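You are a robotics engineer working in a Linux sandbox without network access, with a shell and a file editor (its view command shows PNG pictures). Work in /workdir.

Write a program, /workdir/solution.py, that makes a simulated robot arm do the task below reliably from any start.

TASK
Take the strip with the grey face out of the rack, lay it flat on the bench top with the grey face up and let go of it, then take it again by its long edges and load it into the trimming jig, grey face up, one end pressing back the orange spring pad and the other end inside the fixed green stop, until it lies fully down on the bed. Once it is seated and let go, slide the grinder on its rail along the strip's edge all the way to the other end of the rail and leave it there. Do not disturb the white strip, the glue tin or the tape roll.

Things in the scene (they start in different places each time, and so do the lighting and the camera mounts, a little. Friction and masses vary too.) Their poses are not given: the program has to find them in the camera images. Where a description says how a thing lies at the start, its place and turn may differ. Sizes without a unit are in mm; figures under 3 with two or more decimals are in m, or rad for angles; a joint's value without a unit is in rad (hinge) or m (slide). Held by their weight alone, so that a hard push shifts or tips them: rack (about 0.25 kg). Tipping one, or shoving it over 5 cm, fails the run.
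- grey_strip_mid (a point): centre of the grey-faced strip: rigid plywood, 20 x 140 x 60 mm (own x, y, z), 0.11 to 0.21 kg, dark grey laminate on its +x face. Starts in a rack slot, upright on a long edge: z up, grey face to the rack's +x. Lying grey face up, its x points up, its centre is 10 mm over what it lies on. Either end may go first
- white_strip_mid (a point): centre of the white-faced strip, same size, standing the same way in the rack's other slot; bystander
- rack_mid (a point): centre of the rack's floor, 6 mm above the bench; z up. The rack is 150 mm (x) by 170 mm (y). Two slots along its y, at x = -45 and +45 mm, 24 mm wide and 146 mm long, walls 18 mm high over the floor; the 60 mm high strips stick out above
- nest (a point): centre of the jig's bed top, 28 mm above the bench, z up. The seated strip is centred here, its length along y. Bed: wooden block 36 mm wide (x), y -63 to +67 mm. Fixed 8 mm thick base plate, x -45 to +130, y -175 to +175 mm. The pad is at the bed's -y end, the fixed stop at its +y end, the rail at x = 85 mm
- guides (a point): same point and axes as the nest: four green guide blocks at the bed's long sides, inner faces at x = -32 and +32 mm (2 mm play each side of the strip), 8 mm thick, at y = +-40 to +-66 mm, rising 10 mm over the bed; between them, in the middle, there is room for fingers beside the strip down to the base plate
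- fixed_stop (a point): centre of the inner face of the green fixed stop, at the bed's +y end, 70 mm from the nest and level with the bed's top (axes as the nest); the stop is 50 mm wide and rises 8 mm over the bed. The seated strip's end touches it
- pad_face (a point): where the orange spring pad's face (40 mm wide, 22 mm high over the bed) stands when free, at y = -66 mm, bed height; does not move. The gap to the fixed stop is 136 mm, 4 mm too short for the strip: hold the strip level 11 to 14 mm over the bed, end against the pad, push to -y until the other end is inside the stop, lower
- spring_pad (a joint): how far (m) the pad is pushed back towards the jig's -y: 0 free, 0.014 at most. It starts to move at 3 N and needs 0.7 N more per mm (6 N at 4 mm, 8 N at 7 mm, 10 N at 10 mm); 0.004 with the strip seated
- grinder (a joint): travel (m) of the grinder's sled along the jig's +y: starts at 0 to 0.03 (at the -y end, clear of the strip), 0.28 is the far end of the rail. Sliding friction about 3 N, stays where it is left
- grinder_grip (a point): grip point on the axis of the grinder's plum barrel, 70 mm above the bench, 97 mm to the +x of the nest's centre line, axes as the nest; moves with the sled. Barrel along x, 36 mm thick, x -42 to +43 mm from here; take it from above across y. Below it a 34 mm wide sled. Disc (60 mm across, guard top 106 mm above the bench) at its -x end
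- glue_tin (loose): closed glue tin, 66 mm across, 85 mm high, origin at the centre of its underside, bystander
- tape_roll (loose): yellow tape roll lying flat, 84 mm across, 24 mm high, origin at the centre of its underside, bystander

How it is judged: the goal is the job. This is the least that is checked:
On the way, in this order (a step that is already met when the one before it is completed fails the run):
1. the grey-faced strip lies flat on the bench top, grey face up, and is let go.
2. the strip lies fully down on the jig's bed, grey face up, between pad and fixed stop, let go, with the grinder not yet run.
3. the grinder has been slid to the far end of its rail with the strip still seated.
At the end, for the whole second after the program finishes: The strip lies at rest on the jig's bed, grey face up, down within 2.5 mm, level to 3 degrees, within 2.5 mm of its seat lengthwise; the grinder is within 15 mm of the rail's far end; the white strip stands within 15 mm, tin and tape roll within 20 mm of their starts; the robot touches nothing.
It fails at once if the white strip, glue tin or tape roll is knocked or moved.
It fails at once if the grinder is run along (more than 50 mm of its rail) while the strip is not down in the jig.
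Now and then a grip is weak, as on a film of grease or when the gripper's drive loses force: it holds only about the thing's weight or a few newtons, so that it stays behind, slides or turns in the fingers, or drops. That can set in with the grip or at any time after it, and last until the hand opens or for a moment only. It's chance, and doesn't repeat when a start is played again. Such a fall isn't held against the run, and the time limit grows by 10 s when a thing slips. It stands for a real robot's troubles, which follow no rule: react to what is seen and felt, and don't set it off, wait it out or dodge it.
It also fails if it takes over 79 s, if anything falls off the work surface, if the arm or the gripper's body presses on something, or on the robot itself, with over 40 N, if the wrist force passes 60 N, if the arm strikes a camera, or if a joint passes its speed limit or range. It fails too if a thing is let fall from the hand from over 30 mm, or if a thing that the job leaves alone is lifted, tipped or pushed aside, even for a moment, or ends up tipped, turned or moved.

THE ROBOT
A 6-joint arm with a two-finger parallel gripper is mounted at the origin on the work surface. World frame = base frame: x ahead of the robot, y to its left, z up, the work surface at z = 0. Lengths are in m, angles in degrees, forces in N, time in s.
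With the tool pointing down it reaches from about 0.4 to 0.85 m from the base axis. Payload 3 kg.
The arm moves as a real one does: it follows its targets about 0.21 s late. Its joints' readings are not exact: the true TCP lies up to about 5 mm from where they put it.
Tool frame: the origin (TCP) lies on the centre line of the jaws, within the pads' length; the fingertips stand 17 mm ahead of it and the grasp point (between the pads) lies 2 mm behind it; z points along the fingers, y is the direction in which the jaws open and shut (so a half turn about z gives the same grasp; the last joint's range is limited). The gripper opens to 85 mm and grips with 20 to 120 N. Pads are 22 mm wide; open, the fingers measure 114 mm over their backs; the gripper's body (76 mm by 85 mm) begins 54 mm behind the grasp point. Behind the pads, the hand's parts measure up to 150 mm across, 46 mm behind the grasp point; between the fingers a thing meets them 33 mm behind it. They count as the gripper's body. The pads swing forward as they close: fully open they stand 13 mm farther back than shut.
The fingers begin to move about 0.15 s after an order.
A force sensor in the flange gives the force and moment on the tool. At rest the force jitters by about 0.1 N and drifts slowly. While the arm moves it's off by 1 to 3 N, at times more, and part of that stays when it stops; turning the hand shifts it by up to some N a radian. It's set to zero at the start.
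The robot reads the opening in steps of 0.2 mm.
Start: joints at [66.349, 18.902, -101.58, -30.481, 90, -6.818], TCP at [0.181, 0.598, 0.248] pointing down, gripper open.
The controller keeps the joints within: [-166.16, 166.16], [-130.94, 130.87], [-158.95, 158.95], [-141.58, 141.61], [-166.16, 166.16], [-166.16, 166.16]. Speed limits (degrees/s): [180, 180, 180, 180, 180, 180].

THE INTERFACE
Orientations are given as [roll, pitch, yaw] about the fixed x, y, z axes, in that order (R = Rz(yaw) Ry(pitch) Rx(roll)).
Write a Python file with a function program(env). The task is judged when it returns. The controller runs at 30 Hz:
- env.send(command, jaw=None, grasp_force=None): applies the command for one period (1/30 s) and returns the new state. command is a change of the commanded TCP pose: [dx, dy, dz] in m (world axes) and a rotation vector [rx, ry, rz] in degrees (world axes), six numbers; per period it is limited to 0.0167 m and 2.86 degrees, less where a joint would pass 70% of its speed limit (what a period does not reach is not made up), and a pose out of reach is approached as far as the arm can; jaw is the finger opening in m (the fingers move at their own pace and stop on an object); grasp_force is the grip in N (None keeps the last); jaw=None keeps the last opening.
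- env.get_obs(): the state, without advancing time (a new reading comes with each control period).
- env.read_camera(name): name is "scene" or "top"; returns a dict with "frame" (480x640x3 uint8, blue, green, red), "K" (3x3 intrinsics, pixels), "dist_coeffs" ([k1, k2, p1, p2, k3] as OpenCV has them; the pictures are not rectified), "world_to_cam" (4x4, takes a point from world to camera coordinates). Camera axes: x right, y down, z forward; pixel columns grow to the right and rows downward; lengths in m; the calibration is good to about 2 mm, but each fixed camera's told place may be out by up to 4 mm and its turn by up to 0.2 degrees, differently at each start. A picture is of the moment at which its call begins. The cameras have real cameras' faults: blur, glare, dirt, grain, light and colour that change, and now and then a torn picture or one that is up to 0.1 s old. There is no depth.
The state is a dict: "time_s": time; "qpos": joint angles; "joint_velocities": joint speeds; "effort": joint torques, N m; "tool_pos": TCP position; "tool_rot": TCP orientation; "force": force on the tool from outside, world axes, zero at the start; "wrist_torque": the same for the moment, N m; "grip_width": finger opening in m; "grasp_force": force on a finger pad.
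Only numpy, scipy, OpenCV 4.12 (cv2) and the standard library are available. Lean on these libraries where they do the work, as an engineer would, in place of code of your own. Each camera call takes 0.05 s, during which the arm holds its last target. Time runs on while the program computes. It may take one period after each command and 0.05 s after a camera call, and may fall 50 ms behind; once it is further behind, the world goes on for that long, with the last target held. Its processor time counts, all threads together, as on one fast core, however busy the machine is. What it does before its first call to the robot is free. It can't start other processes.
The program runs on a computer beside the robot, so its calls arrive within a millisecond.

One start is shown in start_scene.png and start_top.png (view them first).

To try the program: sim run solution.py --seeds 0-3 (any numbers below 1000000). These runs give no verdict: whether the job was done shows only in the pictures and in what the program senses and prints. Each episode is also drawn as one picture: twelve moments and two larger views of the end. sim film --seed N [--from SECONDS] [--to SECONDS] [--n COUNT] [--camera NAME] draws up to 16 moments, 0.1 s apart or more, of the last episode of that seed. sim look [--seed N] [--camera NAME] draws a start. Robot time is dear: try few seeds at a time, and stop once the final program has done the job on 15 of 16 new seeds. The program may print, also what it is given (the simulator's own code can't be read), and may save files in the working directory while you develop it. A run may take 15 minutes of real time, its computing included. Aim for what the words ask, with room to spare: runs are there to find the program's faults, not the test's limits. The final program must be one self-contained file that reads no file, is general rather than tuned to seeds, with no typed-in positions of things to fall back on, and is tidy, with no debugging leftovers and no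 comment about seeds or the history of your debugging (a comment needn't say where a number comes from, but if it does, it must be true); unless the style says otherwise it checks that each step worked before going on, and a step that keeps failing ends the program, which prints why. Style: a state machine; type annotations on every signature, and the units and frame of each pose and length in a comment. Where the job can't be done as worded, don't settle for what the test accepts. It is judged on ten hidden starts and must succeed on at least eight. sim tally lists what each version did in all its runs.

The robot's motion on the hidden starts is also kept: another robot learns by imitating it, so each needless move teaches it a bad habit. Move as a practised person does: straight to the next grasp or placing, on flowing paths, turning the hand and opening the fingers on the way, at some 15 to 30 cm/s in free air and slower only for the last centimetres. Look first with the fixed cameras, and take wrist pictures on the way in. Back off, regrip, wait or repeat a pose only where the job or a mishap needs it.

View /workdir/start_scene.png

View /workdir/start_top.png

```bash
cd /workdir; ls -la; sim --help; sim run --help; sim look --help; sim film --help; nproc; python3 -c "import sys,scipy,cv2,numpy;print(sys.version,scipy.__version__,cv2.__version__,numpy.__version__)"
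```

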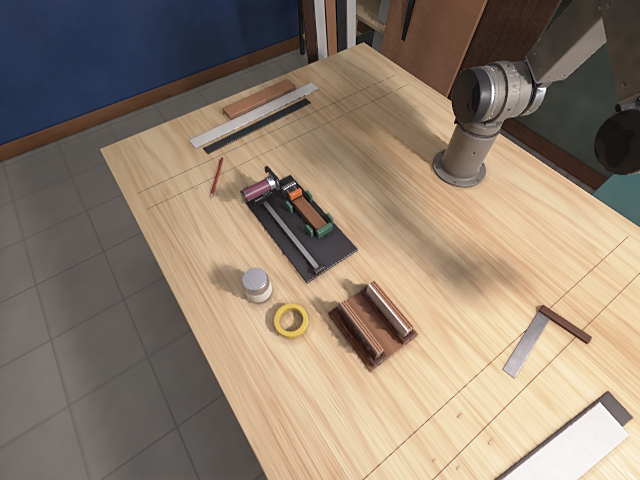

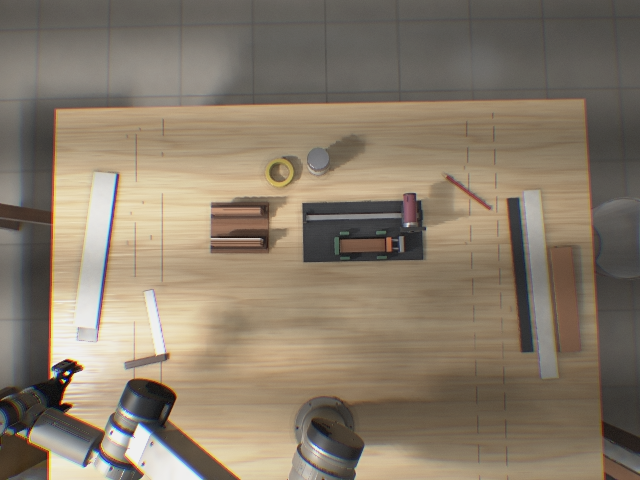

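```text
total 776
drwxr-xr-x  3 agent agent   4096 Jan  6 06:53 .
drwxr-xr-x 23 root  root    4096 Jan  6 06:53 ..
drwxr-xr-x  2 agent agent   4096 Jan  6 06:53 pics
-rw-r--r--  1 agent agent 404034 Jan  1  1970 start_scene.png
-rw-r--r--  1 agent agent 375406 Jan  1  1970 start_top.png
usage: sim [-h] {run,look,film,tally} ...

positional arguments:
  {run,look,film,tally}

options:
  -h, --help            show this help message and exit
usage: sim run [-h] [--seeds SEEDS] [--film] program

positional arguments:
  program

options:
  -h, --help     show this help message and exit
  --seeds SEEDS
  --film
usage: sim look [-h] [--seed SEED] [--camera CAMERA]

options:
  -h, --help       show this help message and exit
  --seed SEED
  --camera CAMERA
usage: sim film [-h] [--seed SEED] [--from START] [--to STOP] [--n N]
                [--camera CAMERA]

options:
  -h, --help       show this help message and exit
  --seed SEED
  --from START
  --to STOP
  --n N
  --camera CAMERA
4
3.13.15 (main, Aug  5 2026, 12:25:43) [GCC 15.3.0] 1.16.1 4.12.0 2.3.5
```

```bash
cd /workdir; for s in 1 2 3; do sim look --seed $s; done; sim look --seed 1 --camera top; sim look --seed 1 --camera wrist; ls -la pics; sim tally
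```

```text
picture: /workdir/pics/look_1.png
picture: /workdir/pics/look_2.png
picture: /workdir/pics/look_3.png
picture: /workdir/pics/look_4.png
total 1528
drwxr-xr-x 2 agent agent   4096 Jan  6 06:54 .
drwxr-xr-x 3 agent agent   4096 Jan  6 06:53 ..
-rw-r--r-- 1 agent agent 398676 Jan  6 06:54 look_1.png
-rw-r--r-- 1 agent agent 382370 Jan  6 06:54 look_2.png
-rw-r--r-- 1 agent agent 390081 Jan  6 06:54 look_3.png
-rw-r--r-- 1 agent agent 373240 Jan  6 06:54 look_4.png
no runs yet
refused: cameras: scene, top
```

```bash
cd /workdir; mkdir -p data; cat > cap.py <<'E'
import numpy as np, pickle, time, os
def program(env):
    d={'obs':env.get_obs(),'scene':[],'top':[]}
    for i in range(5):
        for c in('scene','top'): d[c].append(env.read_camera(c))
    n=len(os.listdir('data'))
    pickle.dump(d,open(f'data/cap{n}.pkl','wb'))
    print(n,d['obs'])
    for c in('scene','top'): print({k:np.round(v,4).tolist() for k,v in d[c][0].items() if k!='frame'})
E
sim run cap.py --seeds 0-7; ls data pics
```

```text
seed 0: ran (1.8 s)
  peaks (forces smoothed over 0.04 s; joint_speed as a share of its limit): {'wrist_N': 0.02, 'joint_speed': 0.0}
  printed:
    3 {'time_s': 0.0, 'qpos': array([  66.34689093,   18.92928456, -101.60012665,  -30.46228811,
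             90.00019821,   -6.8200387 ]), 'joint_velocities': array([ 0.04949092, -0.03072541, -0.07674457, -0.02200934, -0.05741963,
            0.00859196]), 'effort': array([ 4.58727574e-02, -4.92017024e+01,  2.80118665e+01, -5.68850880e+00,
           -8.22898892e-03,  2.24486440e-02]), 'tool_pos': array([0.18093247, 0.59801675, 0.24774405]), 'tool_rot': array([-1.79991832e+02,  6.66246029e-02,  7.31669343e+01]), 'force': array([0., 0., 0.]), 'wrist_torque': array([-4.02279082e-05, -5.66019520e-04,  3.42391094e-04]), 'grasp_force': 0.0, 'grip_width': 0.085337}
    {'K': [[332.1333, 0.0, 319.5], [0.0, 332.1333, 239.5], [0.0, 0.0, 1.0]], 'dist_coeffs': [0.0016, 0.0, 0.0, 0.0, 0.0], 'world_to_cam': [[-0.8305, 0.557, 0.0061, 0.4569], [0.4665, 0.7014, -0.5388, -0.2122], [-0.3044, -0.4447, -0.8424, 1.1219], [0.0, 0.0, 0.0, 1.0]]}
    {'K': [[463.7067, 0.0, 321.42], [0.0, 463.8733, 239.5933], [0.0, 0.0, 1.0]], 'dist_coeffs': [0.0087, -0.0566, -0.0004, 0.0001, 0.0376], 'world_to_cam': [[-0.0059, -1.0, 0.0018, -0.0234], [-0.9951, 0.0057, -0.0985, 0.5604], [0.0985, -0.0023, -0.9951, 1.2988], [0.0, 0.0, 0.0, 1.0]]}
seed 1: ran (1.8 s)
  peaks (forces smoothed over 0.04 s; joint_speed as a share of its limit): {'wrist_N': 0.02, 'joint_speed': 0.0}
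  printed:
    2 {'time_s': 0.0, 'qpos': array([  66.34774798,   18.93007001, -101.60132189,  -30.46314122,
             90.00044032,   -6.81777175]), 'joint_velocities': array([-0.01768795,  0.01663101, -0.06241647,  0.01437889,  0.12951822,
            0.09335627]), 'effort': array([  0.05804034, -49.27527968,  28.03963718,  -5.68017609,
             0.05377431,   0.0522559 ]), 'tool_pos': array([0.18092072, 0.59801526, 0.2477285 ]), 'tool_rot': array([-1.79991461e+02,  6.77157957e-02,  7.31655245e+01]), 'force': array([0., 0., 0.]), 'wrist_torque': array([0.00656049, 0.00437341, 0.00247206]), 'grasp_force': 0.0, 'grip_width': 0.085337}
    {'K': [[332.1333, 0.0, 319.5], [0.0, 332.1333, 239.5], [0.0, 0.0, 1.0]], 'dist_coeffs': [0.0016, 0.0, 0.0, 0.0, 0.0], 'world_to_cam': [[-0.805, 0.5933, 0.0041, 0.4381], [0.4992, 0.6811, -0.5356, -0.2392], [-0.3205, -0.4291, -0.8445, 1.0911], [0.0, 0.0, 0.0, 1.0]]}
    {'K': [[463.7067, 0.0, 321.42], [0.0, 463.8733, 239.5933], [0.0, 0.0, 1.0]], 'dist_coeffs': [0.0087, -0.0566, -0.0004, 0.0001, 0.0376], 'world_to_cam': [[-0.0202, -0.9998, -0.0021, -0.0025], [-0.9941, 0.0203, -0.1066, 0.5586], [0.1067, -0.0001, -0.9943, 1.3183], [0.0, 0.0, 0.0, 1.0]]}
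seed 2: ran (1.8 s)
  peaks (forces smoothed over 0.04 s; joint_speed as a share of its limit): {'wrist_N': 0.02, 'joint_speed': 0.0}
  printed:
    1 {'time_s': 0.0, 'qpos': array([  66.34890158,   18.93009934, -101.60077067,  -30.46236803,
             89.99950787,   -6.81708416]), 'joint_velocities': array([-0.02980242, -0.04402217,  0.0823169 ,  0.05347259,  0.08244643,
           -0.06284012]), 'effort': array([ 4.60743261e-02, -4.93247392e+01,  2.80096738e+01, -5.68962737e+00,
           -3.13768627e-03, -4.04129561e-02]), 'tool_pos': array([0.18091209, 0.59801818, 0.2477299 ]), 'tool_rot': array([-1.79992357e+02,  6.80760987e-02,  7.31659906e+01]), 'force': array([0., 0., 0.]), 'wrist_torque': array([-0.00010071,  0.0009531 ,  0.00071872]), 'grasp_force': 0.0, 'grip_width': 0.085337}
    {'K': [[332.1333, 0.0, 319.5], [0.0, 332.1333, 239.5], [0.0, 0.0, 1.0]], 'dist_coeffs': [0.0016, 0.0, 0.0, 0.0, 0.0], 'world_to_cam': [[-0.8211, 0.5707, -0.0147, 0.4746], [0.4806, 0.677, -0.5574, -0.2182], [-0.3081, -0.4647, -0.8301, 1.1208], [0.0, 0.0, 0.0, 1.0]]}
    {'K': [[463.7067, 0.0, 321.42], [0.0, 463.8733, 239.5933], [0.0, 0.0, 1.0]], 'dist_coeffs': [0.0087, -0.0566, -0.0004, 0.0001, 0.0376], 'world_to_cam': [[0.0149, -0.9996, 0.024, -0.035], [-0.9946, -0.0173, -0.102, 0.5621], [0.1023, -0.0223, -0.9945, 1.3225], [0.0, 0.0, 0.0, 1.0]]}
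seed 3: ran (1.8 s)
  peaks (forces smoothed over 0.04 s; joint_speed as a share of its limit): {'wrist_N': 0.02, 'joint_speed': 0.0}
  printed:
    0 {'time_s': 0.0, 'qpos': array([  66.34807034,   18.92994513, -101.60162669,  -30.46246543,
             90.00159383,   -6.81822334]), 'joint_velocities': array([-0.04580092,  0.04804427,  0.03117156,  0.07281054,  0.00439135,
           -0.04002679]), 'effort': array([-8.87596104e-04, -4.94078360e+01,  2.79970330e+01, -5.62667784e+00,
            2.33398634e-02, -8.04170995e-03]), 'tool_pos': array([0.18091172, 0.59801395, 0.24772445]), 'tool_rot': array([-1.79990213e+02,  6.84284395e-02,  7.31662986e+01]), 'force': array([0., 0., 0.]), 'wrist_torque': array([-0.00516471,  0.00080894,  0.00393719]), 'grasp_force': 0.0, 'grip_width': 0.085337}
    {'K': [[332.1333, 0.0, 319.5], [0.0, 332.1333, 239.5], [0.0, 0.0, 1.0]], 'dist_coeffs': [0.0016, 0.0, 0.0, 0.0, 0.0], 'world_to_cam': [[-0.8175, 0.5759, -0.0048, 0.4694], [0.4849, 0.6837, -0.5454, -0.2221], [-0.3108, -0.4482, -0.8382, 1.1164], [0.0, 0.0, 0.0, 1.0]]}
    {'K': [[463.7067, 0.0, 321.42], [0.0, 463.8733, 239.5933], [0.0, 0.0, 1.0]], 'dist_coeffs': [0.0087, -0.0566, -0.0004, 0.0001, 0.0376], 'world_to_cam': [[0.0233, -0.9997, -0.008, -0.0119], [-0.9968, -0.0226, -0.0761, 0.5405], [0.0759, 0.0098, -0.9971, 1.3376], [0.0, 0.0, 0.0, 1.0]]}
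seed 4: ran (1.8 s)
  peaks (forces smoothed over 0.04 s; joint_speed as a share of its limit): {'wrist_N': 0.02, 'joint_speed': 0.0}
  printed:
    5 {'time_s': 0.0, 'qpos': array([  66.34794996,   18.93010609, -101.60101269,  -30.46177821,
             90.0006191 ,   -6.81828176]), 'joint_velocities': array([-0.00970522,  0.02251023, -0.00709177, -0.02494094, -0.02125517,
            0.03170037]), 'effort': array([ 3.62890048e-02, -4.93682742e+01,  2.79967817e+01, -5.66737640e+00,
           -5.33172642e-02, -3.06997323e-02]), 'tool_pos': array([0.1809168 , 0.59801339, 0.24772532]), 'tool_rot': array([-1.79991153e+02,  6.87766668e-02,  7.31662367e+01]), 'force': array([0., 0., 0.]), 'wrist_torque': array([ 0.00091618, -0.00171356,  0.00801862]), 'grasp_force': 0.0, 'grip_width': 0.085337}
    {'K': [[332.1333, 0.0, 319.5], [0.0, 332.1333, 239.5], [0.0, 0.0, 1.0]], 'dist_coeffs': [0.0016, 0.0, 0.0, 0.0, 0.0], 'world_to_cam': [[-0.7965, 0.6046, -0.0041, 0.423], [0.5029, 0.6587, -0.5596, -0.233], [-0.3356, -0.4478, -0.8287, 1.1384], [0.0, 0.0, 0.0, 1.0]]}
    {'K': [[463.7067, 0.0, 321.42], [0.0, 463.8733, 239.5933], [0.0, 0.0, 1.0]], 'dist_coeffs': [0.0087, -0.0566, -0.0004, 0.0001, 0.0376], 'world_to_cam': [[0.0133, -0.9998, -0.0125, -0.0148], [-0.9939, -0.0119, -0.1096, 0.5631], [0.1094, 0.0139, -0.9939, 1.3211], [0.0, 0.0, 0.0, 1.0]]}
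seed 5: ran (1.8 s)
  peaks (forces smoothed over 0.04 s; joint_speed as a share of its limit): {'wrist_N': 0.02, 'joint_speed': 0.0}
  printed:
    4 {'time_s': 0.0, 'qpos': array([  66.3481349 ,   18.92919732, -101.60123554,  -30.46377243,
             90.00078191,   -6.81935866]), 'joint_velocities': array([ 0.02730964,  0.10203197, -0.02682125, -0.06828429,  0.05352309,
            0.00706453]), 'effort': array([ 4.18390592e-02, -4.94711115e+01,  2.79405815e+01, -5.64151498e+00,
           -6.83768104e-02,  2.61272853e-02]), 'tool_pos': array([0.18091685, 0.59802   , 0.24774127]), 'tool_rot': array([-1.79991308e+02,  6.60959962e-02,  7.31674981e+01]), 'force': array([0., 0., 0.]), 'wrist_torque': array([-0.00771704, -0.00271417, -0.00065837]), 'grasp_force': 0.0, 'grip_width': 0.085337}
    {'K': [[332.1333, 0.0, 319.5], [0.0, 332.1333, 239.5], [0.0, 0.0, 1.0]], 'dist_coeffs': [0.0016, 0.0, 0.0, 0.0, 0.0], 'world_to_cam': [[-0.8491, 0.5281, 0.0137, 0.4891], [0.4378, 0.718, -0.5412, -0.193], [-0.2956, -0.4535, -0.8408, 1.1012], [0.0, 0.0, 0.0, 1.0]]}
    {'K': [[463.7067, 0.0, 321.42], [0.0, 463.8733, 239.5933], [0.0, 0.0, 1.0]], 'dist_coeffs': [0.0087, -0.0566, -0.0004, 0.0001, 0.0376], 'world_to_cam': [[-0.0148, -0.9998, 0.0152, -0.0156], [-0.9955, 0.0133, -0.0941, 0.5497], [0.0938, -0.0165, -0.9955, 1.3157], [0.0, 0.0, 0.0, 1.0]]}
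seed 6: ran (1.8 s)
  peaks (forces smoothed over 0.04 s; joint_speed as a share of its limit): {'wrist_N': 0.02, 'joint_speed': 0.0}
  printed:
    6 {'time_s': 0.0, 'qpos': array([  66.34681394,   18.92905655, -101.6012665 ,  -30.46283312,
             89.99922304,   -6.81723209]), 'joint_velocities': array([-0.05160472,  0.08326261,  0.02769694, -0.0326114 , -0.00753983,
            0.03894786]), 'effort': array([ 1.88413389e-02, -4.93741964e+01,  2.80059614e+01, -5.61479458e+00,
            5.05613330e-02,  2.50947375e-02]), 'tool_pos': array([0.18093444, 0.59801026, 0.24773872]), 'tool_rot': array([-1.79992760e+02,  6.71049930e-02,  7.31640507e+01]), 'force': array([0., 0., 0.]), 'wrist_torque': array([ 0.00095449, -0.00516437,  0.00356102]), 'grasp_force': 0.0, 'grip_width': 0.085337}
    {'K': [[332.1333, 0.0, 319.5], [0.0, 332.1333, 239.5], [0.0, 0.0, 1.0]], 'dist_coeffs': [0.0016, 0.0, 0.0, 0.0, 0.0], 'world_to_cam': [[-0.8171, 0.5765, 0.0002, 0.4483], [0.488, 0.6917, -0.5323, -0.2305], [-0.3071, -0.4349, -0.8465, 1.1147], [0.0, 0.0, 0.0, 1.0]]}
    {'K': [[463.7067, 0.0, 321.42], [0.0, 463.8733, 239.5933], [0.0, 0.0, 1.0]], 'dist_coeffs': [0.0087, -0.0566, -0.0004, 0.0001, 0.0376], 'world_to_cam': [[0.0119, -0.9999, 0.0019, -0.0358], [-0.9964, -0.0121, -0.0834, 0.5633], [0.0834, -0.0009, -0.9965, 1.3202], [0.0, 0.0, 0.0, 1.0]]}
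seed 7: ran (1.8 s)
  peaks (forces smoothed over 0.04 s; joint_speed as a share of its limit): {'wrist_N': 0.02, 'joint_speed': 0.0}
  printed:
    7 {'time_s': 0.0, 'qpos': array([  66.34712799,   18.93013532, -101.60144911,  -30.46410156,
             90.00062601,   -6.81908112]), 'joint_velocities': array([-0.03782638,  0.00317575,  0.02567305,  0.02717084,  0.10413527,
           -0.04756229]), 'effort': array([ 3.48320557e-02, -4.93109350e+01,  2.79604827e+01, -5.56128416e+00,
           -4.61311476e-02, -7.80263395e-02]), 'tool_pos': array([0.18092763, 0.59801602, 0.24773057]), 'tool_rot': array([-1.79991366e+02,  6.69311731e-02,  7.31662138e+01]), 'force': array([0., 0., 0.]), 'wrist_torque': array([ 0.00608582, -0.00212126, -0.00561906]), 'grasp_force': 0.0, 'grip_width': 0.085337}
    {'K': [[332.1333, 0.0, 319.5], [0.0, 332.1333, 239.5], [0.0, 0.0, 1.0]], 'dist_coeffs': [0.0016, 0.0, 0.0, 0.0, 0.0], 'world_to_cam': [[-0.8271, 0.5619, -0.0134, 0.474], [0.4756, 0.6868, -0.5496, -0.2103], [-0.2996, -0.461, -0.8353, 1.0767], [0.0, 0.0, 0.0, 1.0]]}
    {'K': [[463.7067, 0.0, 321.42], [0.0, 463.8733, 239.5933], [0.0, 0.0, 1.0]], 'dist_coeffs': [0.0087, -0.0566, -0.0004, 0.0001, 0.0376], 'world_to_cam': [[0.0289, -0.9995, -0.0117, -0.0181], [-0.9937, -0.0274, -0.1085, 0.5556], [0.1081, 0.0148, -0.994, 1.3016], [0.0, 0.0, 0.0, 1.0]]}
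8 run
data:
cap0.pkl
cap1.pkl
cap2.pkl
cap3.pkl
cap4.pkl
cap5.pkl
cap6.pkl
cap7.pkl

pics:
look_1.png
look_2.png
look_3.png
look_4.png
```

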